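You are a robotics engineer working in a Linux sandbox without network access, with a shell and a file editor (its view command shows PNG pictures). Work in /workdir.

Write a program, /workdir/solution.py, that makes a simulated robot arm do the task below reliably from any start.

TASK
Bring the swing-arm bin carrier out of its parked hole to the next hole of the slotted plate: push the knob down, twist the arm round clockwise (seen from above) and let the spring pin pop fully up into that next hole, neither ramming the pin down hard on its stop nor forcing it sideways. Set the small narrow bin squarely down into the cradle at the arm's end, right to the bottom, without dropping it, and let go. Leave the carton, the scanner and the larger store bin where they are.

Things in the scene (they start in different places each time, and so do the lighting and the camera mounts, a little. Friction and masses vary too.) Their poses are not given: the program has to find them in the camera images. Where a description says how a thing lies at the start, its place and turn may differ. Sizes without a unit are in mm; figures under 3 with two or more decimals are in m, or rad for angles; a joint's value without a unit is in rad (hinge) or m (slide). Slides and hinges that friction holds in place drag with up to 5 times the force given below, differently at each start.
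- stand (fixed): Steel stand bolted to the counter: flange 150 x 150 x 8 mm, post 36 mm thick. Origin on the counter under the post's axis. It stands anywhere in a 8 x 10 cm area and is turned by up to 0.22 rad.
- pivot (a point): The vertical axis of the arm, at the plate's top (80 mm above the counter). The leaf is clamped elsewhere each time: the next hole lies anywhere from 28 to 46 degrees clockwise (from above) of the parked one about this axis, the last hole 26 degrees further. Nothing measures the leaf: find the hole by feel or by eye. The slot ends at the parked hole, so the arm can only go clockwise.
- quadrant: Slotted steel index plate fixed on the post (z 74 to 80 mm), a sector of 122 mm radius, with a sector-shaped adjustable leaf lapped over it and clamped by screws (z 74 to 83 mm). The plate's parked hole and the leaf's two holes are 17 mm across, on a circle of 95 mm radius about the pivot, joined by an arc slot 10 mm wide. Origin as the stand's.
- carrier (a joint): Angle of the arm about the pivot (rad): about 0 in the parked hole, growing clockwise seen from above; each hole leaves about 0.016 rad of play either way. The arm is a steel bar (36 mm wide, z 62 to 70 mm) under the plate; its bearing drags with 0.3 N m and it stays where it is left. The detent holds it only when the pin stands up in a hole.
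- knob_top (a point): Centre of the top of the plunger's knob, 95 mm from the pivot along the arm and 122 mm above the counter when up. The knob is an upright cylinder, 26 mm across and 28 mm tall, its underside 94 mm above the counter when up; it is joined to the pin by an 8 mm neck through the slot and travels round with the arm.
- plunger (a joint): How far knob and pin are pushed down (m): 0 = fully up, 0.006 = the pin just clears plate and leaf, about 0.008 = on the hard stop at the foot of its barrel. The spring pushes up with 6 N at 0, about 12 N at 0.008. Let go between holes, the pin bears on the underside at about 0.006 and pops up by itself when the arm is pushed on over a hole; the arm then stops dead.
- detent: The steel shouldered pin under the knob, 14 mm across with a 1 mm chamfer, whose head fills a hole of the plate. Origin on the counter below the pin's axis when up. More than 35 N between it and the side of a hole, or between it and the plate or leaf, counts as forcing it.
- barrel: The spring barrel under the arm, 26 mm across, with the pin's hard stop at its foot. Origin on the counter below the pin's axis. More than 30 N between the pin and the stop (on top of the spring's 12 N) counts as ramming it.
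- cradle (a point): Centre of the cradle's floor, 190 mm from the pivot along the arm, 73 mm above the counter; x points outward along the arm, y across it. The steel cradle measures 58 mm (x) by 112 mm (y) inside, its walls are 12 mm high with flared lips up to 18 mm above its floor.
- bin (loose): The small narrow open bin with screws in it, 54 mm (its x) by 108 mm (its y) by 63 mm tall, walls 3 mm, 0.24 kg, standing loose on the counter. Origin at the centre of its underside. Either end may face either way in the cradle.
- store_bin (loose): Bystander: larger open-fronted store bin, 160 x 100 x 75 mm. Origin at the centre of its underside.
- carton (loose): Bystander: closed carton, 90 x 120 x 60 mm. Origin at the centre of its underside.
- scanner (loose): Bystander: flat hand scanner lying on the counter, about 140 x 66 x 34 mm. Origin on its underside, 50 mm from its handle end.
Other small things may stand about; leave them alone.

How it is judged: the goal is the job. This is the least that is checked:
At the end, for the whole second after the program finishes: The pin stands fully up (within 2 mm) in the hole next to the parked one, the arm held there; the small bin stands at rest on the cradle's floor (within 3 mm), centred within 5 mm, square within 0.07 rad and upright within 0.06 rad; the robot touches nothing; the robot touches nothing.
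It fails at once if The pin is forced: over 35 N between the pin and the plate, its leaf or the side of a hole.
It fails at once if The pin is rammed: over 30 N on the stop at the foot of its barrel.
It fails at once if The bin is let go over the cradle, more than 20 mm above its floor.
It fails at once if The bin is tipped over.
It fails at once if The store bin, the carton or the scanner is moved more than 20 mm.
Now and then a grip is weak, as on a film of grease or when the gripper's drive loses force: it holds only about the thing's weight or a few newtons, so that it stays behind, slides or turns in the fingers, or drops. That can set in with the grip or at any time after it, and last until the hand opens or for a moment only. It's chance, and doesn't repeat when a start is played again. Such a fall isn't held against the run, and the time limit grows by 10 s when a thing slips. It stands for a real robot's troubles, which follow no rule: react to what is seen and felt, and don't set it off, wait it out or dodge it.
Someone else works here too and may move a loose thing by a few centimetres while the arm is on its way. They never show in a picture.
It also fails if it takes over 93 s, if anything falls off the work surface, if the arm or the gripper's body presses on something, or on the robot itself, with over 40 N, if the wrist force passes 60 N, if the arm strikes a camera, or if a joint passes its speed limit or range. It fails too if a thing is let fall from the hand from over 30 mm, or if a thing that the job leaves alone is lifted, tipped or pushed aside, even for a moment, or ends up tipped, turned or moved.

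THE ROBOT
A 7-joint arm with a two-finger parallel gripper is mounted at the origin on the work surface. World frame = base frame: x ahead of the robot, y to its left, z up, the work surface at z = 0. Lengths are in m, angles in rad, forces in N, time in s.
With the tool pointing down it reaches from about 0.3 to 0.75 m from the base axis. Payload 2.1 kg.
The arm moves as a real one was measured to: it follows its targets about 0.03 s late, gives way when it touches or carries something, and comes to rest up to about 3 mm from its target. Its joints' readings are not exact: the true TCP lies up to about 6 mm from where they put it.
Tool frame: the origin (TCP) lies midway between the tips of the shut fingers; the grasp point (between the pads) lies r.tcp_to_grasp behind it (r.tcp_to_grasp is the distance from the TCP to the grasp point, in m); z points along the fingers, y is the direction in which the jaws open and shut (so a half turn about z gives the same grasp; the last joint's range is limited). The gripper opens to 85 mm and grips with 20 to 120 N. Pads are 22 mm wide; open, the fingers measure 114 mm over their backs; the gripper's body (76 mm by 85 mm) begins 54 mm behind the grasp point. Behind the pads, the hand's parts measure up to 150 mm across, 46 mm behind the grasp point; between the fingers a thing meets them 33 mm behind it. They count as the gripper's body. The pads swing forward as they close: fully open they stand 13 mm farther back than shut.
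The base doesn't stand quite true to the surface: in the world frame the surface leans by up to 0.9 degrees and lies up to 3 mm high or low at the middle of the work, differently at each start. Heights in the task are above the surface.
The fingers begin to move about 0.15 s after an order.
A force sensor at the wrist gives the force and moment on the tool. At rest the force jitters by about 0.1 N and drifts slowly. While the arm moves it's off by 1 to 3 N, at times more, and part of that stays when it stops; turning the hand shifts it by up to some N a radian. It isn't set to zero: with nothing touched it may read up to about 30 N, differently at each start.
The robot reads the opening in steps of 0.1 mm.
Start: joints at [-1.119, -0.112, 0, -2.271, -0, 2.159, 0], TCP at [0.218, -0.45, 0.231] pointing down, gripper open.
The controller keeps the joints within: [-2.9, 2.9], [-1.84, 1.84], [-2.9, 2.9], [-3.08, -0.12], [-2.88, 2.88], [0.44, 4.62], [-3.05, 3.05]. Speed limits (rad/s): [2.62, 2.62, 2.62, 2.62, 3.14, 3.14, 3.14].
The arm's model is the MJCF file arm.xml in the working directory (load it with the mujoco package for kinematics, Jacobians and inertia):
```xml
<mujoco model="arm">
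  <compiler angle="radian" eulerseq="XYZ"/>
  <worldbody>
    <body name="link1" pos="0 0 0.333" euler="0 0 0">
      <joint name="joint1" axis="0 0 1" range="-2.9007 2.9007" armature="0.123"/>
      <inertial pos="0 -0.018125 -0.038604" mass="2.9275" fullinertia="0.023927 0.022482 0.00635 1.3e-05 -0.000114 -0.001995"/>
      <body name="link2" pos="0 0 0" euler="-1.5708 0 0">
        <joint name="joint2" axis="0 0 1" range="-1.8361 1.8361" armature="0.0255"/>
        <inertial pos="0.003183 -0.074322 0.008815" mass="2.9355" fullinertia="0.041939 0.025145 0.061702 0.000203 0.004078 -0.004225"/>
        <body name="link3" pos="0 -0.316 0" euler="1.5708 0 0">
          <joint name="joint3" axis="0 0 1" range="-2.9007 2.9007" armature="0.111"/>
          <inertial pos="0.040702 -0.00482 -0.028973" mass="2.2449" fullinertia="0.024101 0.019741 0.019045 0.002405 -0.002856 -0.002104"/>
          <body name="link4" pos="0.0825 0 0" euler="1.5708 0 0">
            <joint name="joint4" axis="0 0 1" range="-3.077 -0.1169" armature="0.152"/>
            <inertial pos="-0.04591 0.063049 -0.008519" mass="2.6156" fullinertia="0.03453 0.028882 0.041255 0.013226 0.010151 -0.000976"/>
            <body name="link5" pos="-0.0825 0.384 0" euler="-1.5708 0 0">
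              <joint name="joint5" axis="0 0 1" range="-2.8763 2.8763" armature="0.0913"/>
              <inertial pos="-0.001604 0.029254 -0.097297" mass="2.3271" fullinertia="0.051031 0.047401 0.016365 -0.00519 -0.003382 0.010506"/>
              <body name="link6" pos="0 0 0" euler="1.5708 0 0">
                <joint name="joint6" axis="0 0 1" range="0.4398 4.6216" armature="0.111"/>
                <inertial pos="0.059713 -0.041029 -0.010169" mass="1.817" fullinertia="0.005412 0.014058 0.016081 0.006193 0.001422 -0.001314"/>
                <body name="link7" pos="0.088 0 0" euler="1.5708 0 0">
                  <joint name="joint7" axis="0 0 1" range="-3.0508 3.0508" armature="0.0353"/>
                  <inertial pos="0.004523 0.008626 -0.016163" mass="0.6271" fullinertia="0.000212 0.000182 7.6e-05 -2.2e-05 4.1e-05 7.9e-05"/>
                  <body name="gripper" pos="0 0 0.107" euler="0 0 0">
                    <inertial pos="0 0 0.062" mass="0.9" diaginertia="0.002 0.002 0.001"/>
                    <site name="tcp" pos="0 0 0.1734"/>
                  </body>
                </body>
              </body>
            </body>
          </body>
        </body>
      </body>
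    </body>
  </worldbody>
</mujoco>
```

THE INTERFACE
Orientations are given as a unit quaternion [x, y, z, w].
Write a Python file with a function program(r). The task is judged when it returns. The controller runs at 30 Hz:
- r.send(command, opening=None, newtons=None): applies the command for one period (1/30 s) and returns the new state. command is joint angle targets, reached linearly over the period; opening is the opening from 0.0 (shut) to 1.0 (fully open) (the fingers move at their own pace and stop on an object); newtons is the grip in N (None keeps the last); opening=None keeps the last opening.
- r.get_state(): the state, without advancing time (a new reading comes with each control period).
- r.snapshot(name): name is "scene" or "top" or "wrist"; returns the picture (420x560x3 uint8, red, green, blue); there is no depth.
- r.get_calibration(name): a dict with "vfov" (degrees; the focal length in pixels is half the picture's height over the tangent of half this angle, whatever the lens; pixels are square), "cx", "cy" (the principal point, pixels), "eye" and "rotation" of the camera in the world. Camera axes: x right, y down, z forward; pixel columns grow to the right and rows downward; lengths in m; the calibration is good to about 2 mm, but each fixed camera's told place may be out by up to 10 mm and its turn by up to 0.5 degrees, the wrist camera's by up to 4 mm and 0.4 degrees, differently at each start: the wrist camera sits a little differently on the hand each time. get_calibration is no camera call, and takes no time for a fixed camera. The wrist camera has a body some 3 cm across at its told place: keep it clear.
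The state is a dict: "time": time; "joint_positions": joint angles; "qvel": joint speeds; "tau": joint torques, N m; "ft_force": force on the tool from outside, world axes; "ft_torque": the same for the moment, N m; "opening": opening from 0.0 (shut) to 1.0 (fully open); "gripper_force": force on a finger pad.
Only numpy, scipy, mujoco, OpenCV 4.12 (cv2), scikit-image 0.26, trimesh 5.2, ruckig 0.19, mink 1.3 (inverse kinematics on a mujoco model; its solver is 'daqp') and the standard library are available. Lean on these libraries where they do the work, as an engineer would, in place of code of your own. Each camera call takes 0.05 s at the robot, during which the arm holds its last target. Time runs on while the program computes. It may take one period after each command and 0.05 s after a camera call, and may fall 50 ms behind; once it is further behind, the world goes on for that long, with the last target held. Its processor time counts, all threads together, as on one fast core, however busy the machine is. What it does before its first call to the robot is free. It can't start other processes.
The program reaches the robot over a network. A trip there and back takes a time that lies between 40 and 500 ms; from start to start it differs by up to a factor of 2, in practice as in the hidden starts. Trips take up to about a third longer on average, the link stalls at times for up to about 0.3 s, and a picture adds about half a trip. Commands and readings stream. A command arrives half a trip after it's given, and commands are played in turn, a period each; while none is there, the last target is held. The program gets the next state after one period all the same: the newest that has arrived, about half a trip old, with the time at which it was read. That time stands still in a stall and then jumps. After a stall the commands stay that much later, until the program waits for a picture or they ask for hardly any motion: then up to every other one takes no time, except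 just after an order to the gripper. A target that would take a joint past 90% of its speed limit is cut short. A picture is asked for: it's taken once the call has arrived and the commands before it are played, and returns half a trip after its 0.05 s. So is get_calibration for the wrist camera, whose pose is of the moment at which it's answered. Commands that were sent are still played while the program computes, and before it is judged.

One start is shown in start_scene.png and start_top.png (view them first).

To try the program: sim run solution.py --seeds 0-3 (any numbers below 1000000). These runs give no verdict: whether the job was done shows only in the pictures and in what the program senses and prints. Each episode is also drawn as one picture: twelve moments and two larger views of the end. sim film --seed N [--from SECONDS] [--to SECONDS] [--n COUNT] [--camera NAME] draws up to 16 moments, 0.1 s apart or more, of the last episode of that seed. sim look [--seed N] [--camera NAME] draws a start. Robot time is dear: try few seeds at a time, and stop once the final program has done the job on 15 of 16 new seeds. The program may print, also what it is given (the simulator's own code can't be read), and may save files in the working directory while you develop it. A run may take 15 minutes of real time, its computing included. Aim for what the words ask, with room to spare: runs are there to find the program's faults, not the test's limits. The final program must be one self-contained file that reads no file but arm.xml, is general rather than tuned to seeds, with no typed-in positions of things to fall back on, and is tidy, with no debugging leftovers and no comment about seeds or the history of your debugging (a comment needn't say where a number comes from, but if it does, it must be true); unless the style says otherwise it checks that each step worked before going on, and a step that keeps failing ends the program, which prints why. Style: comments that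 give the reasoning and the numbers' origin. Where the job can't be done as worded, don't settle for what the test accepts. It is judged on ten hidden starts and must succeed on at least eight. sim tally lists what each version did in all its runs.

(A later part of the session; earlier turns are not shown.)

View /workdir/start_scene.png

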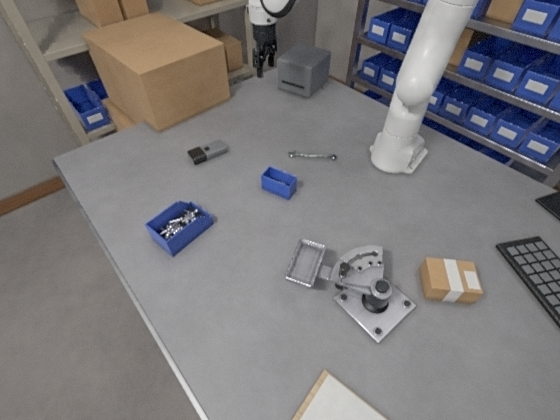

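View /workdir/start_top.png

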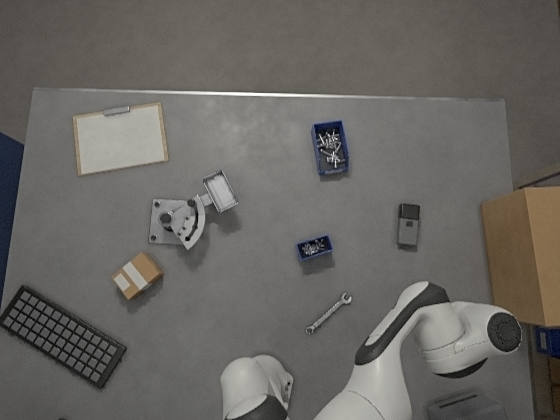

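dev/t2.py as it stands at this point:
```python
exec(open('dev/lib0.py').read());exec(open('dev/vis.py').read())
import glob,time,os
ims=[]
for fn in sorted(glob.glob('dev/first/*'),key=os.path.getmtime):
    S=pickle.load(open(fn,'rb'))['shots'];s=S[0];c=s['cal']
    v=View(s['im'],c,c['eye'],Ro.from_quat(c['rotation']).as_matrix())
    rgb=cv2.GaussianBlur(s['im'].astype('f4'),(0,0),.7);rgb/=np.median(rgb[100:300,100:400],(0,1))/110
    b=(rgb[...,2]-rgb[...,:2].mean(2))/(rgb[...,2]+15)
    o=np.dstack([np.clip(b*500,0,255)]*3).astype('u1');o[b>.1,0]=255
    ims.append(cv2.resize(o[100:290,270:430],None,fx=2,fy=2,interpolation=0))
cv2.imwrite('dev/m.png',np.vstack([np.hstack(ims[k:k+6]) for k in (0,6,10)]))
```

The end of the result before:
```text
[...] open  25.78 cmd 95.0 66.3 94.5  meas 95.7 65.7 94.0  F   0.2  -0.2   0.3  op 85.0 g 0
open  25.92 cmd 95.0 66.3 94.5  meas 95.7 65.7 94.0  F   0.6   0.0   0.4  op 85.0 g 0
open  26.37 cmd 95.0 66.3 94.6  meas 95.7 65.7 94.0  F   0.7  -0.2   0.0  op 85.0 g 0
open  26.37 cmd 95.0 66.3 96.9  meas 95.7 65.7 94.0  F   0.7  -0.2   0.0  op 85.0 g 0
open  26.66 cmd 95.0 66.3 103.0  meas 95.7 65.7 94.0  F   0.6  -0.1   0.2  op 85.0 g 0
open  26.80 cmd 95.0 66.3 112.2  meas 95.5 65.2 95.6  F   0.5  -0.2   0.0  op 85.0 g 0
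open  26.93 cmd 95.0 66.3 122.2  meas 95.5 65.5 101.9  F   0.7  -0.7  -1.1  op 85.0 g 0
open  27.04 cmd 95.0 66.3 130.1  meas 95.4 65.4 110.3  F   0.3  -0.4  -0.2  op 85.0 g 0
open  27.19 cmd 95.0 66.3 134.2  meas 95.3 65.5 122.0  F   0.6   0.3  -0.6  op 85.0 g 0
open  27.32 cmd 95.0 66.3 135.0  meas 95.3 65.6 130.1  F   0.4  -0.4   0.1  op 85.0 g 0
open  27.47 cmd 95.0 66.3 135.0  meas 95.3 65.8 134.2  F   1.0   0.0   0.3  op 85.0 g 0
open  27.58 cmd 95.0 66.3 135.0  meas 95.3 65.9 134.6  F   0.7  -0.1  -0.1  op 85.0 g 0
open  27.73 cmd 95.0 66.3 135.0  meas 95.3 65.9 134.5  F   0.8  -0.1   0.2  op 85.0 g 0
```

```bash
cd /workdir && cat > solution.py <<'E'
"""Index the swing-arm carrier to its next hole, then set the small bin into its cradle.

The top camera says roughly where things are. Everything that needs millimetres comes from
fitting edge models to close wrist pictures: the joints' readings are up to 6 mm out, but
nearly equally so where the hand looks and where it then works, so the error cancels.
The arm is soft (1 to 2 N/mm in trials) and the link is slow, so contacts are made slowly
under a force guard, and positions are judged from the joints' readings, not the targets.
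"""
import cv2
import mink
import mujoco
import numpy as np
from scipy import fft
from scipy.spatial.transform import Rotation

cv2.setNumThreads(1)  # all threads' time is charged, so more of them gain nothing

MM = 1e-3
DEG = np.pi / 180
RATE = 30
UP = np.array([0.0, 0.0, 1.0])
DOWNWARD = np.diag([1.0, -1.0, -1.0])  # hand pointing down, its x along the frame's x
FULL_OPENING = 85 * MM
GRIP = 60  # N: several times the spring's 12 N, even at a friction coefficient of 0.3
TRIES = 4

# Sizes from the task's description.
PIN_RADIUS = 95 * MM
KNOB_TOP = 122 * MM
PLUNGER_TRAVEL = 8 * MM
CRADLE_CENTRE = np.array([190, 0, 73]) * MM
LIP_HEIGHT = 18 * MM
BIN_SIZE = np.array([108, 54, 63]) * MM  # here a bin's x is its long side, like the hand's x

# Fingertips 19 mm down the knob stay 12 mm above the leaf with the plunger on its stop.
KNOB_GRIP_HEIGHT = 103 * MM
# Fingertips this far above the bin's underside hold 25 mm of wall and clear the 34 mm scanner.
BIN_GRIP_HEIGHT = 38 * MM
# 7 mm to spare on each side of the bin; any wider and the fingers crowd its neighbours.
BIN_OPENING = 68 * MM
# The carried bin clears the cradle's lips (91 mm) even if it slides to the fingers' tips.
CARRY_HEIGHT = 120 * MM


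class StepFailed(Exception):
    """A step's check did not pass; the message says why."""


def turn(angle):
    return Rotation.from_rotvec(angle * UP).as_matrix()


def heading(rotation):
    return np.arctan2(rotation[1, 0], rotation[0, 0])


def wrap(angle, period=2 * np.pi):
    return (angle + period / 2) % period - period / 2


# ---------------------------------------------------------------------------- edge models
# A model is an array of rows (point, tangent, sign), made from sizes in mm and degrees.
# The sign is 1 where the tangent's left side is the brighter (or bluer), -1 where it is the
# darker, and 0 where that depends on the light.

def line(a, b, sign=0, step=4.0):
    a, b = np.array(a, float), np.array(b, float)
    length = np.linalg.norm(b - a)
    n = max(2, round(length / step))
    points = a + np.outer((np.arange(n) + 0.5) / n, b - a)
    return np.c_[points * MM, np.tile((b - a) / length, (n, 1)), np.full(n, sign)]


def arc(centre, radius, z, start=0, stop=360, sign=0, step=4.0):
    n = max(3, round((stop - start) * DEG * radius / step))
    a = (start + (stop - start) * (np.arange(n) + 0.5) / n) * DEG
    points = np.c_[centre[0] + radius * np.cos(a), centre[1] + radius * np.sin(a), np.full(n, z)]
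    return np.c_[points * MM, -np.sin(a), np.cos(a), np.zeros(n), np.full(n, sign)]


def sides(half_x, half_y, z, sign=0, step=4.0):
    """A rectangle's four sides, anticlockwise from the one at +x."""
    corners = [(half_x, -half_y, z), (half_x, half_y, z), (-half_x, half_y, z), (-half_x, -half_y, z)]
    return [line(corners[i], corners[(i + 1) % 4], sign, step) for i in range(4)]


def polar(radius, degrees, z=0):
    return radius * np.cos(degrees * DEG), radius * np.sin(degrees * DEG), z


def moved(edges, rotation, shift=0.0):
    return np.c_[edges[:, :3] @ rotation.T + shift, edges[:, 3:6] @ rotation.T, edges[:, 6]]


# The stand's x points at the parked hole, the leaf's at the next hole, the arm's along the
# arm. Sizes that the task does not give were triangulated from wrist pictures. Edges that
# the plate hides from above are left out.
AXIS = (0, 0)
FLANGE = np.vstack([
    line(polar(105, 15, 7.5), polar(105, 105, 7.5))[12:],
    line(polar(105, 105, 7.5), polar(105, 195, 7.5)),
    line(polar(105, 195, 7.5), polar(105, 285, 7.5))[:24],
    *(arc(polar(79.2, a), 6.8, 15, sign=-1, step=3) for a in (105, 195))])  # bolt heads
PLATE = np.vstack([
    arc(AXIS, 15.3, 89.5, sign=-1, step=2.5), arc(AXIS, 25.5, 80, 20, 270),  # cap and hub
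    line(polar(30, 11, 80), polar(120, 11, 80)), arc(AXIS, 121.6, 80, -4, 10)])
LEAF = np.vstack([
    arc(AXIS, 121.6, 83, -37, 22, sign=1),
    line(polar(76, -37, 83), polar(120, -37, 83), sign=1, step=3),
    line(polar(102, 23, 83), polar(120, 23, 83), step=3),
    *(arc(AXIS, radius, 83, *span, sign) for radius, sign in ((90, 1), (100, -1))
      for span in ((-21, -5), (5, 18))),  # slot
    arc((95, 0), 8.5, 83, -48, 48, -1, 1.5), arc((95, 0), 8.5, 83, 132, 228, -1, 1.5),  # next hole
    arc(polar(95, -26), 8.5, 83, 104, 382, -1, 2),  # last hole
    *(arc(polar(66.5, a), 4.3, 87, sign=-1, step=2) for a in (17, -11, -31))])  # screw heads
KNOB = arc((95, 0), 13, 120.5, -110, 110, sign=-1, step=1.5)  # outline seen from the pivot's side
CRADLE = moved(np.vstack(sides(35.5, 62.5, 90.5)), np.eye(3), CRADLE_CENTRE * [1, 1, 0])  # lips
# What looks the same wherever the leaf is clamped, grouped by height for the coarse search.
STAND_LAYERS = [
    FLANGE,
    np.vstack([PLATE, CRADLE, arc(AXIS, 121.6, 83, -65, -4), *(arc(AXIS, r, 83, -55, -8) for r in (90, 100))]),
    arc((95, 0), 13, 120.5, step=2)]
# The fully open pads' outline in the tool frame: dark against whatever lies beyond.
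PADS = np.vstack([edge for s in (1, -1) for edge in (
    line((-7, 42.5 * s, -14), (7, 42.5 * s, -14), s, 1),
    line((10.6, 42.5 * s, -18), (10.6, 42.5 * s, -38), s, 1),
    line((-9.3, 48 * s, -14.2), (-9.3, 43 * s, -14.2), s, 0.7))])
BIN_RIM, BIN_INNER_RIM, BIN_FOOT = sides(54, 27, 63, 1, 2), sides(51, 24, 63, -1, 2), sides(54, 27, 0, 1, 2)


# --------------------------------------------------------------------------------- vision

class View:
    """A picture and the pinhole camera that took it."""

    def __init__(self, image, calibration, eye, rotation):
        self.eye, self.rotation = eye, rotation
        self.focal = image.shape[0] / 2 / np.tan(calibration["vfov"] * DEG / 2)
        self.centre = np.array([calibration["cx"], calibration["cy"]])
        # Most of any picture is grey counter: dividing by it evens out exposure and tint.
        rgb = cv2.GaussianBlur(image.astype(np.float32), (0, 0), 0.7)
        rgb /= np.median(rgb[:280:8, ::8], axis=(0, 1))
        self.grey = rgb.mean(axis=2)
        self.blue = rgb[..., 2] - rgb[..., :2].mean(axis=2)
        self.saturation = self.blue / (rgb[..., 2] + 0.15)

    def project(self, points):
        p = (points - self.eye) @ self.rotation
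        return self.focal * p[..., :2] / p[..., 2:] + self.centre

    def on_plane(self, pixels, z):
        rays = np.c_[(pixels - self.centre) / self.focal, np.ones(len(pixels))] @ self.rotation.T
        return self.eye + rays * (z - self.eye[2]) / rays[:, 2:]

    def contrast(self, channel, edges, reach):
        """The rise in the channel per pixel across each edge point, up to `reach` pixels off it."""
        pixels = self.project(edges[:, :3])
        along = self.project(edges[:, :3] + 0.1 * MM * edges[:, 3:6]) - pixels
        normals = np.c_[along[:, 1], -along[:, 0]] / np.linalg.norm(along, axis=1, keepdims=True)
        steps = np.arange(-reach - 0.5, reach + 0.6, 0.5)
        profile = sample(channel, pixels[:, None] + steps[:, None] * normals[:, None])
        rise, sign = profile[:, 2:] - profile[:, :-2], edges[:, 6:]
        rise = np.where(sign == 0, np.abs(rise), np.maximum(rise * sign, 0))
        rise[np.any((pixels < 0) | (pixels > channel.shape[::-1]), axis=1)] = 0
        return pixels, normals, steps[1:-1], rise

    def support(self, channel, edges):
        """How well the picture bears a model out, from 0 to 1."""
        return np.mean(saturate(self.contrast(channel, edges, 0.5)[3].max(axis=1)))

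    def fit(self, channel, model, start, spread, reaches=(6, 4, 3, 2, 2, 1.5)):
        """Pull model(x) onto the nearest strong edges, over a shrinking reach in pixels.

        Gauss-Newton with Cauchy weights, so that shadows and hidden edges drop out, and with
        a prior of the given spread about the start. Returns x and its support.
        """
        x, spread = np.array(start, float), np.array(spread)
        for reach in reaches:
            pixels, normals, steps, rise = self.contrast(channel, model(x), reach)
            k = np.argmax(rise[:, 1:-1] * np.exp(-0.5 * (steps[1:-1] / reach) ** 2), axis=1) + 1
            before, peak, after = (rise[np.arange(len(k)), k + i] for i in (-1, 0, 1))
            vertex = 0.5 * (after - before) / np.maximum(2 * peak - before - after, 1e-6)
            gap = steps[k] + 0.5 * np.clip(vertex, -1, 1)
            jacobian = np.column_stack([
                np.sum((self.project(model(x + 1e-3 * d)[:, :3]) - pixels) * normals, axis=1) / 1e-3
                for d in np.diag(spread)])
            step = np.zeros(len(x))
            for _ in range(4):
                weighted = jacobian.T * saturate(peak) ** 2 / (1 + (3 * (gap - jacobian @ step) / reach) ** 2)
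                step = np.linalg.solve(weighted @ jacobian + np.eye(len(x)), weighted @ gap + (start - x) / spread)
            x += step * spread
        return x, self.support(channel, model(x))

    def blue_boxes(self, z):
        """(centre, yaw, length, width) of each blue blob, taken to lie at height z."""
        mask = (self.saturation > 0.14).astype(np.uint8)
        outlines, _ = cv2.findContours(mask, cv2.RETR_EXTERNAL, cv2.CHAIN_APPROX_SIMPLE)
        cv2.drawContours(mask, outlines, -1, 1, cv2.FILLED)
        # Opening by 3 cm parts two bins whose colours run together.
        size = round(0.03 * self.focal / (self.eye[2] - z)) | 1
        mask = cv2.morphologyEx(mask, cv2.MORPH_OPEN, cv2.getStructuringElement(cv2.MORPH_ELLIPSE, (size, size)))
        boxes = []
        for outline in cv2.findContours(mask, cv2.RETR_EXTERNAL, cv2.CHAIN_APPROX_SIMPLE)[0]:
            centre, (a, b), angle = cv2.minAreaRect(self.on_plane(outline[:, 0], z)[:, :2].astype(np.float32))
            boxes.append((np.array(centre), (angle + 90 * (b > a)) * DEG, max(a, b), min(a, b)))
        return boxes


def sample(channel, pixels):
    return cv2.remap(channel, pixels.astype(np.float32), None, cv2.INTER_LINEAR, borderMode=cv2.BORDER_REPLICATE)


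def saturate(rise):
    """Let a faint edge (3% a pixel, some three times the noise) count half as much as a glaring one."""
    return rise / (rise + 0.03)


def search_stand(view, centre, cell, cells, yaws, reach, z=0.0):
    """Correlate edge directions on a level grid. Returns the best (score, x, y, z, yaw)."""
    dx, dy = np.meshgrid(*((np.arange(n) - n // 2) * cell for n in cells), indexing="ij")
    spectra = []
    for edges in STAND_LAYERS:
        plane = np.dstack([centre[0] + dx, centre[1] + dy, np.full(cells, z + edges[:, 2].mean())])
        gx, gy = np.gradient(sample(view.grey, view.project(plane)))
        # Doubling the angle makes light-on-dark and dark-on-light edges alike.
        field = np.exp(2j * np.arctan2(gy, gx)) * saturate(np.hypot(gx, gy))
        real, imaginary = (cv2.GaussianBlur(part, (0, 0), 0.8) for part in (field.real, field.imag))
        spectra.append(fft.fft2(real + 1j * imaginary))
    inside = np.hypot(dx, dy) < reach
    results = []
    for yaw in yaws:
        product = 0
        for edges, spectrum in zip(STAND_LAYERS, spectra):
            edges = moved(edges, turn(yaw))
            template = np.zeros(cells, np.complex64)
            index = tuple(np.round(edges[:, :2] / cell).astype(int).T)
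            np.add.at(template, index, (1j * edges[:, 3] - edges[:, 4]) ** 2)
            product = product + spectrum * fft.fft2(template).conj()
        score = inside * fft.ifft2(product).real / sum(map(len, STAND_LAYERS))
        k = np.unravel_index(score.argmax(), cells)
        results.append((score[k], centre[0] + dx[k], centre[1] + dy[k], z, wrap(yaw)))
    return max(results)


class Stand:
    """The stand's pose and lean, the clockwise angles of next hole and arm, and the knob's depth."""

    SPREAD = (0.01, 0.01, 0.006, 0.03, 0.012, 0.012, 0.02, 0.02, 0.006)

    def __init__(self, values):
        self.values = np.array(values, float)
        self.origin = self.values[:3]
        yaw, lean_x, lean_y, self.hole, self.angle, self.depth = self.values[3:]
        self.rotation = Rotation.from_rotvec([lean_x, lean_y, 0]).as_matrix() @ turn(yaw)

    def replace(self, **changes):
        state = {"hole": self.hole, "angle": self.angle, "depth": self.depth} | changes
        return Stand([*self.values[:6], *state.values()])

    def frame(self, angle):
        return self.rotation @ turn(-angle)

    def leaf_edges(self):
        return moved(LEAF, self.frame(self.hole), self.origin)

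    def knob_edges(self):
        return moved(KNOB, self.frame(self.angle), self.origin - self.depth * self.rotation[:, 2])

    def cradle_edges(self):
        return moved(CRADLE, self.frame(self.angle), self.origin)

    def edges(self):
        return np.vstack([moved(FLANGE, self.rotation, self.origin), moved(PLATE, self.rotation, self.origin),
                          self.leaf_edges(), self.knob_edges(), self.cradle_edges()])

    def cradle(self):
        """Centre of the cradle's floor, and the arm's frame."""
        frame = self.frame(self.angle)
        return self.origin + frame @ CRADLE_CENTRE, frame

    def hand_pose(self, angle, height):
        """The hand on the pin's circle. Its jaws shut along the arc, so that a pad's face
        drives the arm and friction only has to hold the spring."""
        frame = self.frame(angle)
        return self.origin + frame @ [PIN_RADIUS, 0, height], frame @ DOWNWARD

    def angle_and_height(self, point):
        x, y, z = (point - self.origin) @ self.rotation
        return -np.arctan2(y, x), z

    def refined(self, view):
        values, support = view.fit(view.grey, lambda x: Stand(x).edges(), self.values, self.SPREAD)
        if support < 0.5:
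            raise StepFailed(f"the stand's edges don't match the picture (support {support:.2f})")
        return Stand(values)


def small_bin_box(view, z, near):
    """Centre and yaw of the bin-sized blue blob nearest to a point. Blur and a wall seen from
    outside add up to 3 cm to the bin's 108 x 54 mm; the store bin is 160 x 100 mm."""
    boxes = [box for box in view.blue_boxes(z) if 0.095 < box[2] < 0.145 and 0.045 < box[3] < 0.085]
    if not boxes:
        raise StepFailed("no upright small bin in the picture")
    return min(boxes, key=lambda box: np.linalg.norm(box[0] - near[:2]))[:2]


def bin_edges(view, position, rotation):
    """Where the bin's blue ends. A wall seen from inside ends at its rim's outer edge; one
    seen from outside reaches from its foot to its rim's inner edge."""
    x, y, _ = (view.eye - position) @ rotation / (BIN_SIZE / 2)
    return np.vstack([np.vstack([BIN_FOOT[i], BIN_INNER_RIM[i]]) if beyond > 1 else BIN_RIM[i]
                      for i, beyond in enumerate((x, y, -x, -y))])


def fit_bin(view, position, rotation, spread):
    """Refine the bin's pose; the spread is of shifts and turns in the bin's own frame."""
    edges = bin_edges(view, position, rotation)

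    def pose(x):
        return rotation @ Rotation.from_rotvec(x[3:]).as_matrix(), position + rotation @ x[:3]

    x, support = view.fit(view.blue, lambda x: moved(edges, *pose(x)), np.zeros(6), spread, (10, 8, 5, 3, 2, 2))
    return *pose(x)[::-1], support


# ---------------------------------------------------------------------------------- robot

class Robot:
    """Cartesian moves, the gripper and the cameras, over the delayed link."""

    def __init__(self, r):
        model = mujoco.MjModel.from_xml_path("arm.xml")
        self.planned, self.measured = mink.Configuration(model), mink.Configuration(model)
        self.reach_task = mink.FrameTask("tcp", "site", position_cost=1.0, orientation_cost=0.3)
        # Joint 3 is the spare one: holding it near zero keeps the elbow up.
        self.elbow_task = mink.PostureTask(model, cost=[0, 0, 0.01, 0, 0, 0, 0])
        self.elbow_task.set_target(np.zeros(7))
        self.limits = [mink.ConfigurationLimit(model)]
        self.r = r
        self.state, self.fresh = r.get_state(), True
        self.planned.update(self.state["joint_positions"])
        self.target = self.home = self.pose()
        self.wrist = r.get_calibration("wrist")
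        # That call took one round trip. An order's effect is seen after a trip (a third
        # longer on average) plus a period and the arm's own lag.
        self.lag = np.clip(1.3 * (r.get_state()["time"] - self.state["time"]), 0.15, 0.7) + 0.1
        position, rotation = self.home
        self.mount = ((self.wrist["eye"] - position) @ rotation,
                      rotation.T @ Rotation.from_quat(self.wrist["rotation"]).as_matrix())

    def pose(self):
        """Position and rotation of the tool by the joints' latest readings."""
        self.measured.update(self.state["joint_positions"])
        matrix = self.measured.get_transform_frame_to_world("tcp", "site").as_matrix()
        return matrix[:3, 3], matrix[:3, :3]

    def force(self):
        return np.array(self.state["ft_force"])

    def width(self):
        return self.state["opening"] * FULL_OPENING

    def tick(self, **gripper):
        state = self.r.send(self.planned.q, **gripper)
        self.state, self.fresh = state, state["time"] > self.state["time"]

    def aim(self, position, rotation):
        """Send one period's target."""
        self.reach_task.set_target(mink.SE3.from_rotation_and_translation(mink.SO3.from_matrix(rotation), position))
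        for _ in range(2):
            velocity = mink.solve_ik(self.planned, [self.reach_task, self.elbow_task], 1.0, "daqp",
                                     damping=1e-6, limits=self.limits)
            self.planned.integrate_inplace(velocity, 1.0)
        self.target = position, rotation
        self.tick()

    def wait(self, seconds):
        """Hold still, by the robot's clock, and return the mean force of the last 0.1 s."""
        end, forces = self.state["time"] + seconds, []
        while self.state["time"] < end:
            self.tick()
            forces.append(self.force())
        return np.mean(forces[-3:], axis=0)

    def settle(self):
        """Wait until the readings show the arm at rest after the last order; return the force."""
        self.wait(self.lag - 0.09)
        for _ in range(10):
            before = self.pose()[0]
            force = self.wait(0.09)
            if np.linalg.norm(self.pose()[0] - before) < 0.15 * MM:
                break
        return force

    def follow(self, path, seconds, stop=None):
        """Run along path(0..1); return False if stop() cuts it short. A guarded move pauses
        when the readings have stalled, as it would otherwise push on blind."""
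        count = max(1, round(seconds * RATE))
        stale = 0
        for i in range(1, count + 1):
            self.aim(*path(i / count))
            stale = 0 if self.fresh else stale + 1
            while stop and stale > 1 and not self.fresh:
                self.tick()
            if stop and stop():
                return False
        return True

    def move(self, position, rotation, speed=0.3, stop=None):
        """Minimum-jerk straight line. Speeds are means; the peak is 1.9 times as much."""
        start, start_rotation = self.target
        twist = Rotation.from_matrix(rotation @ start_rotation.T).as_rotvec()
        distance = np.linalg.norm(position - start)
        # The square root caps the acceleration of short moves at about 1 m/s^2.
        seconds = max(distance / speed, np.linalg.norm(twist) / 1.0, 2.4 * np.sqrt(distance), 0.15)

        def path(t):
            s = t ** 3 * (10 - 15 * t + 6 * t * t)
            return start + s * (position - start), Rotation.from_rotvec(s * twist).as_matrix() @ start_rotation

        return self.follow(path, seconds, stop)

    def shift(self, offset, speed=0.3, stop=None):
        return self.move(self.target[0] + offset, self.target[1], speed, stop)

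    def creep(self, offset, speed, stop):
        """Straight line at a steady speed, for feeling the way."""
        start, rotation = self.target
        return self.follow(lambda t: (start + t * offset, rotation), np.linalg.norm(offset) / speed, stop)

    def trim(self, position):
        """Take out the up to 3 mm by which the arm rests off its target; return the force."""
        force = self.settle()
        for _ in range(2):
            error = position - self.pose()[0]
            if np.linalg.norm(error) < 1 * MM:
                break
            self.shift(error)
            force = self.settle()
        return force

    def pushed(self, rest, limit):
        """A stop condition: the force differs from its resting value by over `limit`."""
        return lambda: np.linalg.norm(self.force() - rest) > limit

    def set_fingers(self, width):
        self.tick(opening=width / FULL_OPENING, newtons=GRIP)

    def work_fingers(self, width):
        """Order the fingers to a width and wait until they stand; they start 0.15 s late."""
        self.set_fingers(width)
        self.wait(self.lag + 0.15)
        for _ in range(15):
            before = self.width()
            self.wait(0.09)
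            if abs(self.width() - before) < 0.3 * MM:
                break

    def overhead(self):
        calibration = self.r.get_calibration("top")
        return View(self.r.snapshot("top"), calibration, calibration["eye"],
                    Rotation.from_quat(calibration["rotation"]).as_matrix())

    def look(self):
        """A wrist picture; the arm must be at rest."""
        image = self.r.snapshot("wrist")
        self.state = self.r.get_state()
        position, rotation = self.pose()
        return View(image, self.wrist, position + rotation @ self.mount[0], rotation @ self.mount[1])

    def calibrate_wrist(self):
        """The camera's told place is up to 4 mm out; the open pads in its picture say by how much."""
        view = View(self.r.snapshot("wrist"), self.wrist, *self.mount)
        x, support = view.fit(view.grey, lambda x: moved(PADS, Rotation.from_rotvec(x[3:]).as_matrix(), x[:3]),
                              np.zeros(6), [3 * MM] * 3 + [0.002, 0.002, 0.005], (10, 8, 6, 4, 3, 2, 2))
        if support < 0.6 or np.abs(x[:3]).max() > 7 * MM:
            raise StepFailed(f"the pads are not clear in the wrist picture (support {support:.2f})")
        back = Rotation.from_rotvec(-x[3:]).as_matrix()
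        self.mount = back @ (self.mount[0] - x[:3]), back @ self.mount[1]


# ------------------------------------------------------------------------------- the job

def retry(step):
    """Run a step until it passes its checks. Each one leaves the hand clear when it fails."""
    for attempt in range(1, TRIES + 1):
        try:
            return step()
        except StepFailed as failure:
            print(f"{step.__name__}, try {attempt}: {failure}")
            if attempt == TRIES:
                raise


class Job:
    def __init__(self, r):
        self.robot = Robot(r)
        self.stand = None
        self.knob_up_depth = None  # what the fit reads for a knob known to be up
        self.top_offset = np.zeros(2)  # wrist camera's positions less the top camera's
        self.bin_guess = None  # (centre, yaw, height of the underside)
        self.store_outline = np.empty((0, 2))

    def run(self):
        retry(self.survey)
        retry(self.measure_stand)
        retry(self.index_arm)
        retry(self.load_bin)

    def survey(self):
        """Find stand and bins in the top picture, anywhere in the arm's reach ahead."""
        view = self.robot.overhead()
        score, x, y, z, yaw = search_stand(view, (0.5, 0), 4 * MM, (200, 320), np.arange(0, 360, 3) * DEG, 0.5)
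        if score < 0.3:  # in trials the stand scored over 0.43 and anything else under 0.27
            raise StepFailed(f"no stand in the top picture (score {score:.2f})")
        self.stand = Stand([x, y, z, yaw, 0, 0, 0, 0, 0])
        self.find_bins(view)

    def find_bins(self, view):
        halfway = BIN_SIZE[2] / 2
        self.bin_guess = *small_bin_box(view, halfway, self.stand.origin), 0.0
        stores = [moved(np.vstack(sides(80, 50, 0)), turn(yaw))[:, :2] + centre
                  for centre, yaw, length, width in view.blue_boxes(halfway) if 0.15 < length < 0.22 and width < 0.14]
        self.store_outline = np.vstack([np.empty((0, 2)), *stores])

    def measure_stand(self):
        """Look from 10 cm above the knob, where the whole stand is in the picture, and find the hole."""
        robot, rough = self.robot, self.stand
        robot.calibrate_wrist()
        robot.move(*rough.hand_pose(0, KNOB_TOP + 0.1))
        robot.settle()
        view = robot.look()
        yaws = rough.values[3] + np.linspace(-6, 6, 9) * DEG
        _, *pose = max(search_stand(view, rough.origin, 2 * MM, (256, 256), yaws, 0.04, z * MM) for z in (-6, 0, 6))
        stand = Stand([*pose, 0, 0, 0, 0, 0])
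        stand = max((stand.replace(hole=hole) for hole in np.arange(26, 48, 0.5) * DEG),
                    key=lambda s: view.support(view.grey, s.leaf_edges())).refined(view)
        if not 26.5 * DEG < stand.hole < 47.5 * DEG:
            raise StepFailed(f"the next hole seems to lie at {stand.hole / DEG:.1f} degrees")
        self.top_offset = (stand.origin - rough.origin)[:2]
        self.stand = stand

    # -- the carrier

    def inspect_knob(self):
        """Refit the stand with the fingertips just over the knob."""
        robot = self.robot
        robot.move(*self.stand.hand_pose(self.stand.angle, KNOB_TOP + 12 * MM))
        robot.settle()
        view = robot.look()
        # After a slip the arm may have stayed behind the hand, and the knob may be up or down.
        guesses = (self.stand.replace(angle=self.stand.angle + a) for a in np.arange(-12, 6, 0.5) * DEG)
        stand = max(guesses, key=lambda s: view.support(view.grey, np.vstack([s.cradle_edges(), s.knob_edges()])))
        guesses = (stand.replace(depth=depth) for depth in np.arange(-2, 9) * MM)
        self.stand = max(guesses, key=lambda s: view.support(view.grey, s.knob_edges())).refined(view)
        if self.knob_up_depth is None:
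            self.knob_up_depth = self.stand.depth

    def knob_depth(self):
        return self.stand.depth - self.knob_up_depth

    def latched(self):
        """The knob is up, and at the next hole: within its 0.016 rad of play plus the fit's error."""
        return self.knob_depth() < 2 * MM and abs(self.stand.angle - self.stand.hole) < 0.03

    def index_arm(self):
        """Grip the knob, push it down, swing it to the hole, let it up there and check by eye."""
        robot = self.robot
        self.inspect_knob()
        if self.latched():
            return
        try:
            rest = self.grip_knob()
            self.push_knob(rest)
            self.swing(rest)
            self.let_pin_up(rest)
        finally:
            self.release_knob()
        self.inspect_knob()
        if not self.latched():
            raise StepFailed(f"the knob is {self.knob_depth() / MM:.1f} mm down and "
                             f"{(self.stand.hole - self.stand.angle) / DEG:.1f} degrees short of the hole")

    def hand_on_arc(self):
        return self.stand.angle_and_height(self.robot.pose()[0])

    def grip_knob(self):
        """Returns the force reading with nothing touched."""
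        robot = self.robot
        position, rotation = self.stand.hand_pose(self.stand.angle, KNOB_GRIP_HEIGHT - self.knob_depth())
        robot.set_fingers(45 * MM)
        if not robot.move(position, rotation, 0.03, robot.pushed(robot.force(), 10)):
            raise StepFailed("the fingers met something on the way down to the knob")
        rest = robot.trim(position)
        robot.work_fingers(0)
        if not 20 * MM < robot.width() < 29 * MM:  # the pads give 2 mm on the 26 mm knob
            raise StepFailed(f"the fingers shut to {robot.width() / MM:.0f} mm, not on the knob")
        return rest

    def push_knob(self, rest):
        """Press until the force passes the spring's 12 N, which only the stop can cause: that
        proves the pin clear even if the pads crept. The slow last part leaves some 5 N on the stop."""
        robot, axis = self.robot, self.stand.rotation[:, 2]
        travel = PLUNGER_TRAVEL - self.knob_depth()
        lowest = self.hand_on_arc()[1] - travel - 4 * MM

        def done():
            return (robot.force() - rest) @ axis > 14.5 or self.hand_on_arc()[1] < lowest

        # The arm gives about 5 mm under the spring, so the stop is still 2 mm or more away.
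        if robot.shift(-(travel + 2 * MM) * axis, 0.015, done):
            robot.creep(-15 * MM * axis, 0.005, done)
        if (robot.settle() - rest) @ axis < 13 or self.hand_on_arc()[1] < lowest:
            raise StepFailed("the knob slid in the fingers while being pushed down")

    def slide(self, angle, speed, stop):
        """Carry the hand's target clockwise about the pivot, the hand turning with the arm."""
        stand, (position, rotation) = self.stand, self.robot.target

        def path(t):
            swing = stand.frame(t * angle) @ stand.rotation.T
            return stand.origin + swing @ (position - stand.origin), swing @ rotation

        return self.robot.follow(path, abs(angle) * PIN_RADIUS / speed, stop)

    def swing(self, rest):
        """Drag the arm round to the hole. The bearing's drag (up to 16 N at the knob) keeps the
        hand behind its target, so what is left over is read off the joints and added."""
        robot = self.robot
        stop_height = self.hand_on_arc()[1]

        def slipped():
            return robot.force()[2] - rest[2] < 8 or self.hand_on_arc()[1] < stop_height - 1.5 * MM

        def jammed():  # above the greatest drag, and 11 N short of forcing the pin
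            return np.linalg.norm((robot.force() - rest)[:2]) > 24

        for _ in range(5):
            left = self.stand.hole - self.hand_on_arc()[0]
            if abs(left) * PIN_RADIUS < 0.4 * MM:
                break
            if not self.slide(left, 0.02, lambda: slipped() or jammed()):
                raise StepFailed("the arm jammed" if jammed() else "the knob slid in the fingers during the swing")
            robot.settle()

    def let_pin_up(self, rest):
        """Ease off until the knob has risen 4 mm: beside a hole the leaf stops it after 2 mm.
        If it does, leave the spring bearing on the leaf and feel to either side for the hole."""
        robot, axis = self.robot, self.stand.rotation[:, 2]
        stop_height = self.hand_on_arc()[1]

        def risen():
            return self.hand_on_arc()[1] > stop_height + 4 * MM

        def eased():
            return risen() or (robot.force() - rest) @ axis < 4

        robot.creep(20 * MM * axis, 0.008, eased)
        robot.settle()
        for side in (4 * MM, -4 * MM):
            def there():
                beyond = (self.hand_on_arc()[0] - self.stand.hole) * PIN_RADIUS / side > 1
                return risen() or beyond or robot.pushed(rest, 24)()

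            if not risen():
                self.slide(np.sign(side) * 0.35, 0.005, there)
                robot.settle()

    def release_knob(self):
        """Take the strain out of the soft arm, so that it doesn't jump, then open and rise."""
        robot = self.robot
        angle, height = self.hand_on_arc()
        robot.move(*self.stand.hand_pose(angle, height))
        robot.work_fingers(45 * MM)
        self.stand = self.stand.replace(angle=angle)
        robot.move(*self.stand.hand_pose(angle, KNOB_TOP + 12 * MM))

    # -- the bin

    def load_bin(self):
        """Fetch the bin from wherever it is now, seat it in the cradle and check by eye."""
        position, rotation = self.locate_bin()
        if not self.seated(position, rotation):
            grasp = self.pick_bin(position, rotation)
            self.place_bin(grasp)
            position, rotation = self.locate_bin()
            if not self.seated(position, rotation):
                raise StepFailed("the bin does not stand squarely on the cradle's floor")

    def seated(self, position, rotation):
        """A bin caught on the 12 mm walls stands higher, or leans by over 0.1 rad."""
        floor, frame = self.stand.cradle()
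        offset, relative = (position - floor) @ frame, frame.T @ rotation
        return (np.abs(offset).max() < 5 * MM and relative[2, 2] > np.cos(0.06)
                and abs(wrap(heading(relative) - np.pi / 2, np.pi)) < 0.07)

    def grasp_yaw(self, yaw):
        """Of the two equal grasps, the one near the hand's yaws at the knob and at the cradle."""
        middle = heading(self.stand.cradle()[1]) + np.pi / 4
        return middle + wrap(yaw - middle, np.pi)

    def rise(self, height):
        self.robot.shift(max(0, height - self.robot.target[0][2]) * UP)

    def locate_bin(self):
        """The bin's pose, from a wrist picture taken straight above where it should be."""
        robot = self.robot
        robot.set_fingers(BIN_OPENING)
        if self.bin_guess is None:  # lost: get out of the top camera's way and start afresh
            self.rise(robot.home[0][2])
            robot.move(*robot.home)
            self.find_bins(robot.overhead())
        (centre, yaw, z), self.bin_guess = self.bin_guess, None
        rotation = turn(self.grasp_yaw(yaw)) @ DOWNWARD
        position = np.r_[centre - (rotation @ robot.mount[0])[:2], max(0.15, z + 0.1)]
        self.rise(position[2])
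        robot.move(position, rotation)
        robot.settle()
        view = robot.look()
        fits = []
        for z in (0, CRADLE_CENTRE[2]):  # on the counter, or on the carrier
            try:
                place, yaw = small_bin_box(view, z + BIN_SIZE[2], centre)
            except StepFailed:
                continue
            start = np.r_[place, self.stand.origin[2] + z]
            lean = 0.05 if z else 0.005
            fits.append(fit_bin(view, start, turn(self.grasp_yaw(yaw)), (0.01, 0.01, 0.004, lean, lean, 0.1)))
        position, rotation, support = max(fits, key=lambda fit: fit[2], default=(None, None, 0))
        if support < 0.45:
            raise StepFailed(f"no upright bin under the wrist camera (support {support:.2f})")
        self.bin_guess = position[:2], heading(rotation), position[2]
        return position, rotation

    def grip_offset(self, position, rotation):
        """How far along the bin to grip: as near the middle as leaves the fingers 12 mm from
        the store bin and the cradle. The two fingers cover about 28 x 100 mm."""
        obstacles = np.vstack([self.store_outline + self.top_offset, self.stand.cradle_edges()[:, :2]])
        if position[2] > CRADLE_CENTRE[2] / 2:
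            return 0.0
        local = (obstacles - position[:2]) @ rotation[:2, :2]

        def room(offset):
            outside = np.maximum(np.abs(local - [offset, 0]) - [14 * MM, 50 * MM], 0)
            return min(np.linalg.norm(outside, axis=1).min(), 12 * MM)

        return max(np.array([0, 10, -10, 20, -20, 30, -30]) * MM, key=room)

    def pick_bin(self, position, rotation):
        """Grip and lift the bin. Returns its position and rotation in the tool frame."""
        robot = self.robot
        offset = self.grip_offset(position, rotation)
        # Someone may move the bin meanwhile: look again over its rim, and again before shutting.
        for height in (BIN_SIZE[2] + 15 * MM, BIN_GRIP_HEIGHT):
            goal = position + rotation @ [offset, 0, height]
            speed = 0.2 if height > BIN_SIZE[2] else 0.035
            if not robot.move(goal, rotation @ DOWNWARD, speed, robot.pushed(robot.force(), 10)):
                raise StepFailed("the hand met something on the way down to the bin")
            robot.trim(goal)
            before = position
            position, rotation, support = fit_bin(robot.look(), position, rotation, (0.005, 0.005, 0.003, 0.004, 0.004, 0.05))
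            if support < 0.35 or np.linalg.norm((position - before)[:2]) > 5 * MM:
                raise StepFailed(f"the bin is no longer where it was (support {support:.2f})")
        robot.work_fingers(0)
        hand, hand_rotation = robot.pose()
        # The pads centre and square the bin; its place along them and its height are as seen.
        grasp = (position - hand) @ hand_rotation * [1, 0, 1], DOWNWARD
        self.check_hold()
        robot.shift(12 * MM * UP)
        robot.settle()
        lifted = self.bin_in_hand(grasp)
        if np.linalg.norm(lifted[0] - grasp[0]) > 4 * MM:
            robot.shift(-12 * MM * UP)
            robot.work_fingers(BIN_OPENING)
            raise StepFailed("the bin slid in the fingers as it was lifted")
        return lifted

    def dropped(self):
        return abs(self.robot.width() - BIN_SIZE[1]) > 6 * MM

    def check_hold(self):
        robot = self.robot
        if self.dropped():
            width, (position, rotation) = robot.width(), robot.pose()
            self.bin_guess = position[:2], heading(rotation), max(0, position[2] - BIN_SIZE[2])
            robot.work_fingers(BIN_OPENING)
            raise StepFailed(f"the bin is not in the fingers, which stand {width / MM:.0f} mm apart")

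    def bin_in_hand(self, grasp):
        """See how the bin now sits. Between flat pads it can only slide, and turn about the jaws' axis."""
        view = self.robot.look()
        self.check_hold()
        hand, hand_rotation = self.robot.pose()

        def slid(along, down, pitch):
            swing = Rotation.from_rotvec([0, pitch, 0]).as_matrix()
            return hand + hand_rotation @ (swing @ grasp[0] + [along, 0, down]), hand_rotation @ swing @ grasp[1]

        def support(pose):
            return view.support(view.blue, moved(bin_edges(view, *pose), *pose[::-1]))

        spread = (0.005, 0.001, 0.005, 0.003, 0.05, 0.005)
        position, rotation, quality = fit_bin(view, *slid(0, 0, 0), spread)
        if quality < 0.5:
            guess = max((slid(0, down * MM, pitch * DEG) for down in range(0, 25, 3) for pitch in range(-30, 31, 3)), key=support)
            position, rotation, quality = max(fit_bin(view, *guess, spread), (position, rotation, quality), key=lambda fit: fit[2])
        return (position - hand) @ hand_rotation, hand_rotation.T @ rotation

    def hand_over_cradle(self, grasp, height):
        """The hand's pose that puts the bin, as it is held, square and `height` over the cradle's floor."""
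        floor, frame = self.stand.cradle()
        rotation = frame @ turn(np.pi / 2) @ grasp[1].T
        return floor + height * frame[:, 2] - rotation @ grasp[0], rotation

    def place_bin(self, grasp):
        """Lower the bin until it bears, and let go only when its underside is at the floor."""
        robot = self.robot
        floor, frame = self.stand.cradle()
        rest = robot.force()

        def trouble():
            return self.dropped() or robot.pushed(rest, 15)()

        robot.shift((CARRY_HEIGHT + BIN_GRIP_HEIGHT - robot.target[0][2]) * UP, 0.15, trouble)
        self.check_hold()
        robot.move(*self.hand_over_cradle(grasp, CARRY_HEIGHT - CRADLE_CENTRE[2]), 0.2, trouble)
        robot.settle()
        grasp = self.bin_in_hand(grasp)
        nudge = np.zeros(3)
        for _ in range(TRIES):
            position, rotation = self.hand_over_cradle(grasp, LIP_HEIGHT + 4 * MM)
            robot.move(position + nudge, rotation, 0.05)
            rest = robot.trim(position + nudge)
            self.check_hold()
            # 5 N is twice the bin's weight. Sideways, 9 N on the cradle is 18 N on the pin.
            robot.creep(-(LIP_HEIGHT + 14 * MM) * frame[:, 2], 0.012,
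                        lambda: robot.force()[2] - rest[2] > 5 or robot.pushed(rest, 9)())
            force = robot.settle() - rest
            grasp = self.bin_in_hand(grasp)
            hand, hand_rotation = robot.pose()
            if (hand + hand_rotation @ grasp[0] - floor) @ frame[:, 2] < 4 * MM:
                break
            # Caught on a lip: its slope pushes the bin the way it has to go.
            nudge += np.clip(force * [1, 1, 0] * MM, -2 * MM, 2 * MM)
        else:
            print("the bin keeps catching on the cradle's lips; letting go of it there")
        self.bin_guess = floor[:2], heading(frame) + np.pi / 2, floor[2]
        robot.work_fingers(BIN_OPENING)


def program(r):
    try:
        Job(r).run()
    except StepFailed as failure:
        print(f"Giving up: {failure}.")
    else:
        print("Done: the pin is up in the next hole and the bin stands in the cradle.")
E
cat > dev/hook.py <<'E'

# ---- dev instrumentation
import pickle as _pk, os as _os
_L=dict(views=[],log=[],fits=[]);_tag=['']
_vi=View.__init__
def _init(s,image,c,e,R):
    _vi(s,image,c,e,R);s.n=len(_L['views']);_L['views'].append(dict(im=image,cal=c,eye=e,R=R,tag=_tag[0]))
View.__init__=_init
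_vf=View.fit
def _fit(s,ch,model,start,spread,*a):
    x,q=_vf(s,ch,model,start,spread,*a);_L['fits'].append((s.n,model(x),x,q,np.array(start)))
    if len(x)==9: print('   stand',(x[:3]*1e3).round(1),(x[3:8]/DEG).round(2),round(x[8]*1e3,1),'q %.2f'%q)
    else: print('   fit',(x[:3]*1e3).round(1),(x[3:]/DEG).round(1),'q %.2f'%q)
    return x,q
View.fit=_fit
_rt=Robot.tick
def _tick(s,**k):
    _rt(s,**k);_L['log'].append((_tag[0],s.target,s.pose(),s.state))
Robot.tick=_tick
def _w(n):
    f=getattr(Job,n)
    def g(s,*a):
        old=_tag[0];_tag[0]=n;t0=s.robot.state['time'];i0=len(_L['log'])
        try: out=f(s,*a);return out
        finally:
            _tag[0]=old;ex=''
            if n in('grip_knob','push_knob','swing','let_pin_up'):
                an,h=s.hand_on_arc();ex='left %.1f h %.1f'%((s.stand.hole-an)*95,h*1e3)
                if a: Fs=np.array([l[3]['ft_force'] for l in _L['log'][i0:]])-a[0];ex+=' Fz %.1f maxz %.1f maxxy %.1f'%(Fs[-1,2],Fs[:,2].max(),np.linalg.norm(Fs[:,:2],axis=1).max())
            if n=='seated':
                fl,fr=s.stand.cradle();ex=str(((a[0]-fl)@fr*1e3).round(1))+str((Rotation.from_matrix((fr@turn(np.pi/2)).T@a[1]).as_rotvec()/DEG).round(1))
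            if n=='grip_offset':ex=str(out)
            if n=='bin_in_hand' and 'out' in locals():
                h,R=s.robot.pose();fl,fr=s.stand.cradle();ex='grasp %s pitch %.1f rel %s'%((out[0]*1e3).round(1),Rotation.from_matrix(out[1]@DOWNWARD).as_rotvec()[1]/DEG,((h+R@out[0]-fl)@fr*1e3).round(1))
            print('%5.1f-%5.1f %s %s'%(t0,s.robot.state['time'],n,ex))
    g.__name__=n;setattr(Job,n,g)
for _n in 'survey measure_stand inspect_knob grip_knob push_knob swing let_pin_up release_knob locate_bin seated grip_offset pick_bin bin_in_hand place_bin'.split():_w(_n)
_p=program
def program(r):
    try:_p(r)
    finally:
        _os.makedirs('dev/runs',exist_ok=True);fn='dev/runs/%05d.pkl'%(_L['views'][0]['eye'][0]*1e5);print(fn);_pk.dump(_L,open(fn,'wb'))
E
cat > dev/show.py <<'E'
import pickle,sys,cv2,numpy as np
sys.path.insert(0,'.');from solution import *
L=pickle.load(open(sys.argv[1],'rb'));ims=[]
sel=[int(a) for a in sys.argv[2:]] or range(2,len(L['views']))
k=1.2 if len(sel)>4 else 1.7
for i in sel:
    w=L['views'][i];v=View(w['im'],w['cal'],w['eye'],w['R']);im=cv2.resize(w['im'][...,::-1],None,fx=k,fy=k,interpolation=2)
    fs=[f for f in L['fits'] if f[0]==i]
    if fs:
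        for u in v.project(max(fs,key=lambda f:f[3])[1][:,:3]):cv2.circle(im,tuple(((u+.5)*k-.5).round().astype(int).tolist()),1,(0,0,255),-1)
    cv2.putText(im,f"{i} {w['tag']}",(5,20),0,.6,(0,255,255),2);ims.append(im)
n=3 if len(sel)>4 else 2
while len(ims)%n:ims.append(ims[0]*0)
cv2.imwrite('dev/m.png',np.vstack([np.hstack(ims[i:i+n]) for i in range(0,len(ims),n)]))
E
cat > dev/t4.py <<'E'
import sys,glob,os,pickle;sys.path.insert(0,'.');from solution import *
for fn in sorted(glob.glob('dev/first/*'),key=os.path.getmtime):
    s=pickle.load(open(fn,'rb'))['shots'][0];c=s['cal'];v=View(s['im'],c,c['eye'],Rotation.from_quat(c['rotation']).as_matrix())
    b=search_stand(v,(.5,0),.004,(200,320),np.arange(0,360,3)*DEG,.5);b2=search_stand(v,(.5,0),.004,(200,320),b[4]+np.arange(20,340,3)*DEG,.5)
    print(np.round(b,2),round(b2[0],2),[(*x[0].round(2).tolist(),round(x[2]*1e3),round(x[3]*1e3)) for x in v.blue_boxes(.03)])
E
python dev/t4.py
```

```text
[ 0.5   0.45  0.2   0.   -0.99] 0.27 [(0.13, -0.88, 77, 37), (0.36, -0.25, 119, 74), (0.37, 0.84, 936, 139), (0.76, -0.24, 193, 118)]
[ 0.48  0.48  0.1   0.   -1.26] 0.21 [(0.14, -0.87, 78, 41), (0.45, -0.26, 123, 70), (0.39, 0.86, 796, 76), (0.7, 0.01, 97, 95), (0.77, -0.23, 192, 129)]
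[ 0.44  0.64  0.21  0.   -1.26] 0.23 [(0.13, -0.87, 75, 37), (0.62, -0.12, 126, 74), (0.52, 0.85, 567, 79), (0.74, -0.27, 191, 125)]
[ 0.46  0.56  0.14  0.   -0.84] 0.26 [(0.14, -0.88, 24, 12), (0.53, -0.31, 130, 69), (0.37, 0.86, 833, 100), (0.77, -0.23, 197, 124)]
[ 0.44  0.59  0.15  0.   -1.15] 0.22 [(0.56, -0.22, 132, 69), (0.38, 0.86, 797, 75), (0.76, -0.26, 190, 137)]
[ 0.45  0.54  0.2   0.   -1.26] 0.22 [(0.11, -0.9, 89, 66), (0.51, -0.18, 116, 75), (0.78, -0.24, 192, 124), (0.49, 0.85, 724, 152), (1.24, 1.09, 74, 26)]
[ 0.51  0.59  0.23  0.   -1.15] 0.27 [(0.13, -0.88, 83, 57), (0.41, -0.12, 121, 64), (0.71, -0.27, 192, 113), (0.51, 0.86, 688, 149)]
[ 0.43  0.56  0.26  0.   -1.1 ] 0.23 [(0.13, -0.9, 80, 54), (0.49, -0.26, 108, 63), (0.48, 0.84, 637, 92), (0.78, -0.26, 143, 125)]
[ 0.5   0.6   0.17  0.   -0.94] 0.27 [(0.12, -0.93, 80, 55), (0.77, -0.22, 105, 41), (0.62, 0.85, 315, 66), (1.1, -0.07, 2093, 484)]
[ 0.53  0.52  0.14  0.   -0.94] 0.26 [(0.13, -0.88, 80, 38), (0.38, 0.84, 855, 99), (0.68, -0.26, 315, 167)]
[ 0.46  0.45  0.18  0.   -1.26] 0.26 [(0.11, -0.89, 85, 53), (0.36, -0.23, 118, 70), (0.68, 0.01, 90, 90), (0.7, -0.23, 192, 113), (0.44, 0.84, 783, 145), (1.23, 0.02, 2143, 249)]
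[ 0.44  0.54  0.07  0.   -1.2 ] 0.2 [(0.12, -0.9, 88, 86), (0.45, -0.19, 118, 73), (0.49, 0.85, 632, 96), (0.74, -0.24, 188, 132)]
[ 0.49  0.63  0.28  0.   -1.2 ] 0.27 [(0.13, -0.86, 76, 44), (0.38, 0.85, 808, 71), (0.66, -0.26, 268, 203)]
[ 0.55  0.55  0.24  0.   -1.15] 0.29 [(0.14, -0.88, 78, 44), (0.53, -0.2, 117, 71), (0.39, 0.86, 853, 104), (0.78, -0.21, 191, 122)]
[ 0.47  0.52  0.26  0.   -0.89] 0.25 [(0.13, -0.89, 84, 74), (0.6, -0.31, 128, 74), (0.49, 0.85, 602, 90), (0.76, -0.21, 190, 125)]
[ 0.48  0.54  0.27  0.   -1.26] 0.25 [(0.12, -0.87, 81, 49), (0.53, -0.33, 115, 76), (0.73, -0.24, 193, 116), (0.44, 0.86, 780, 133)]
```

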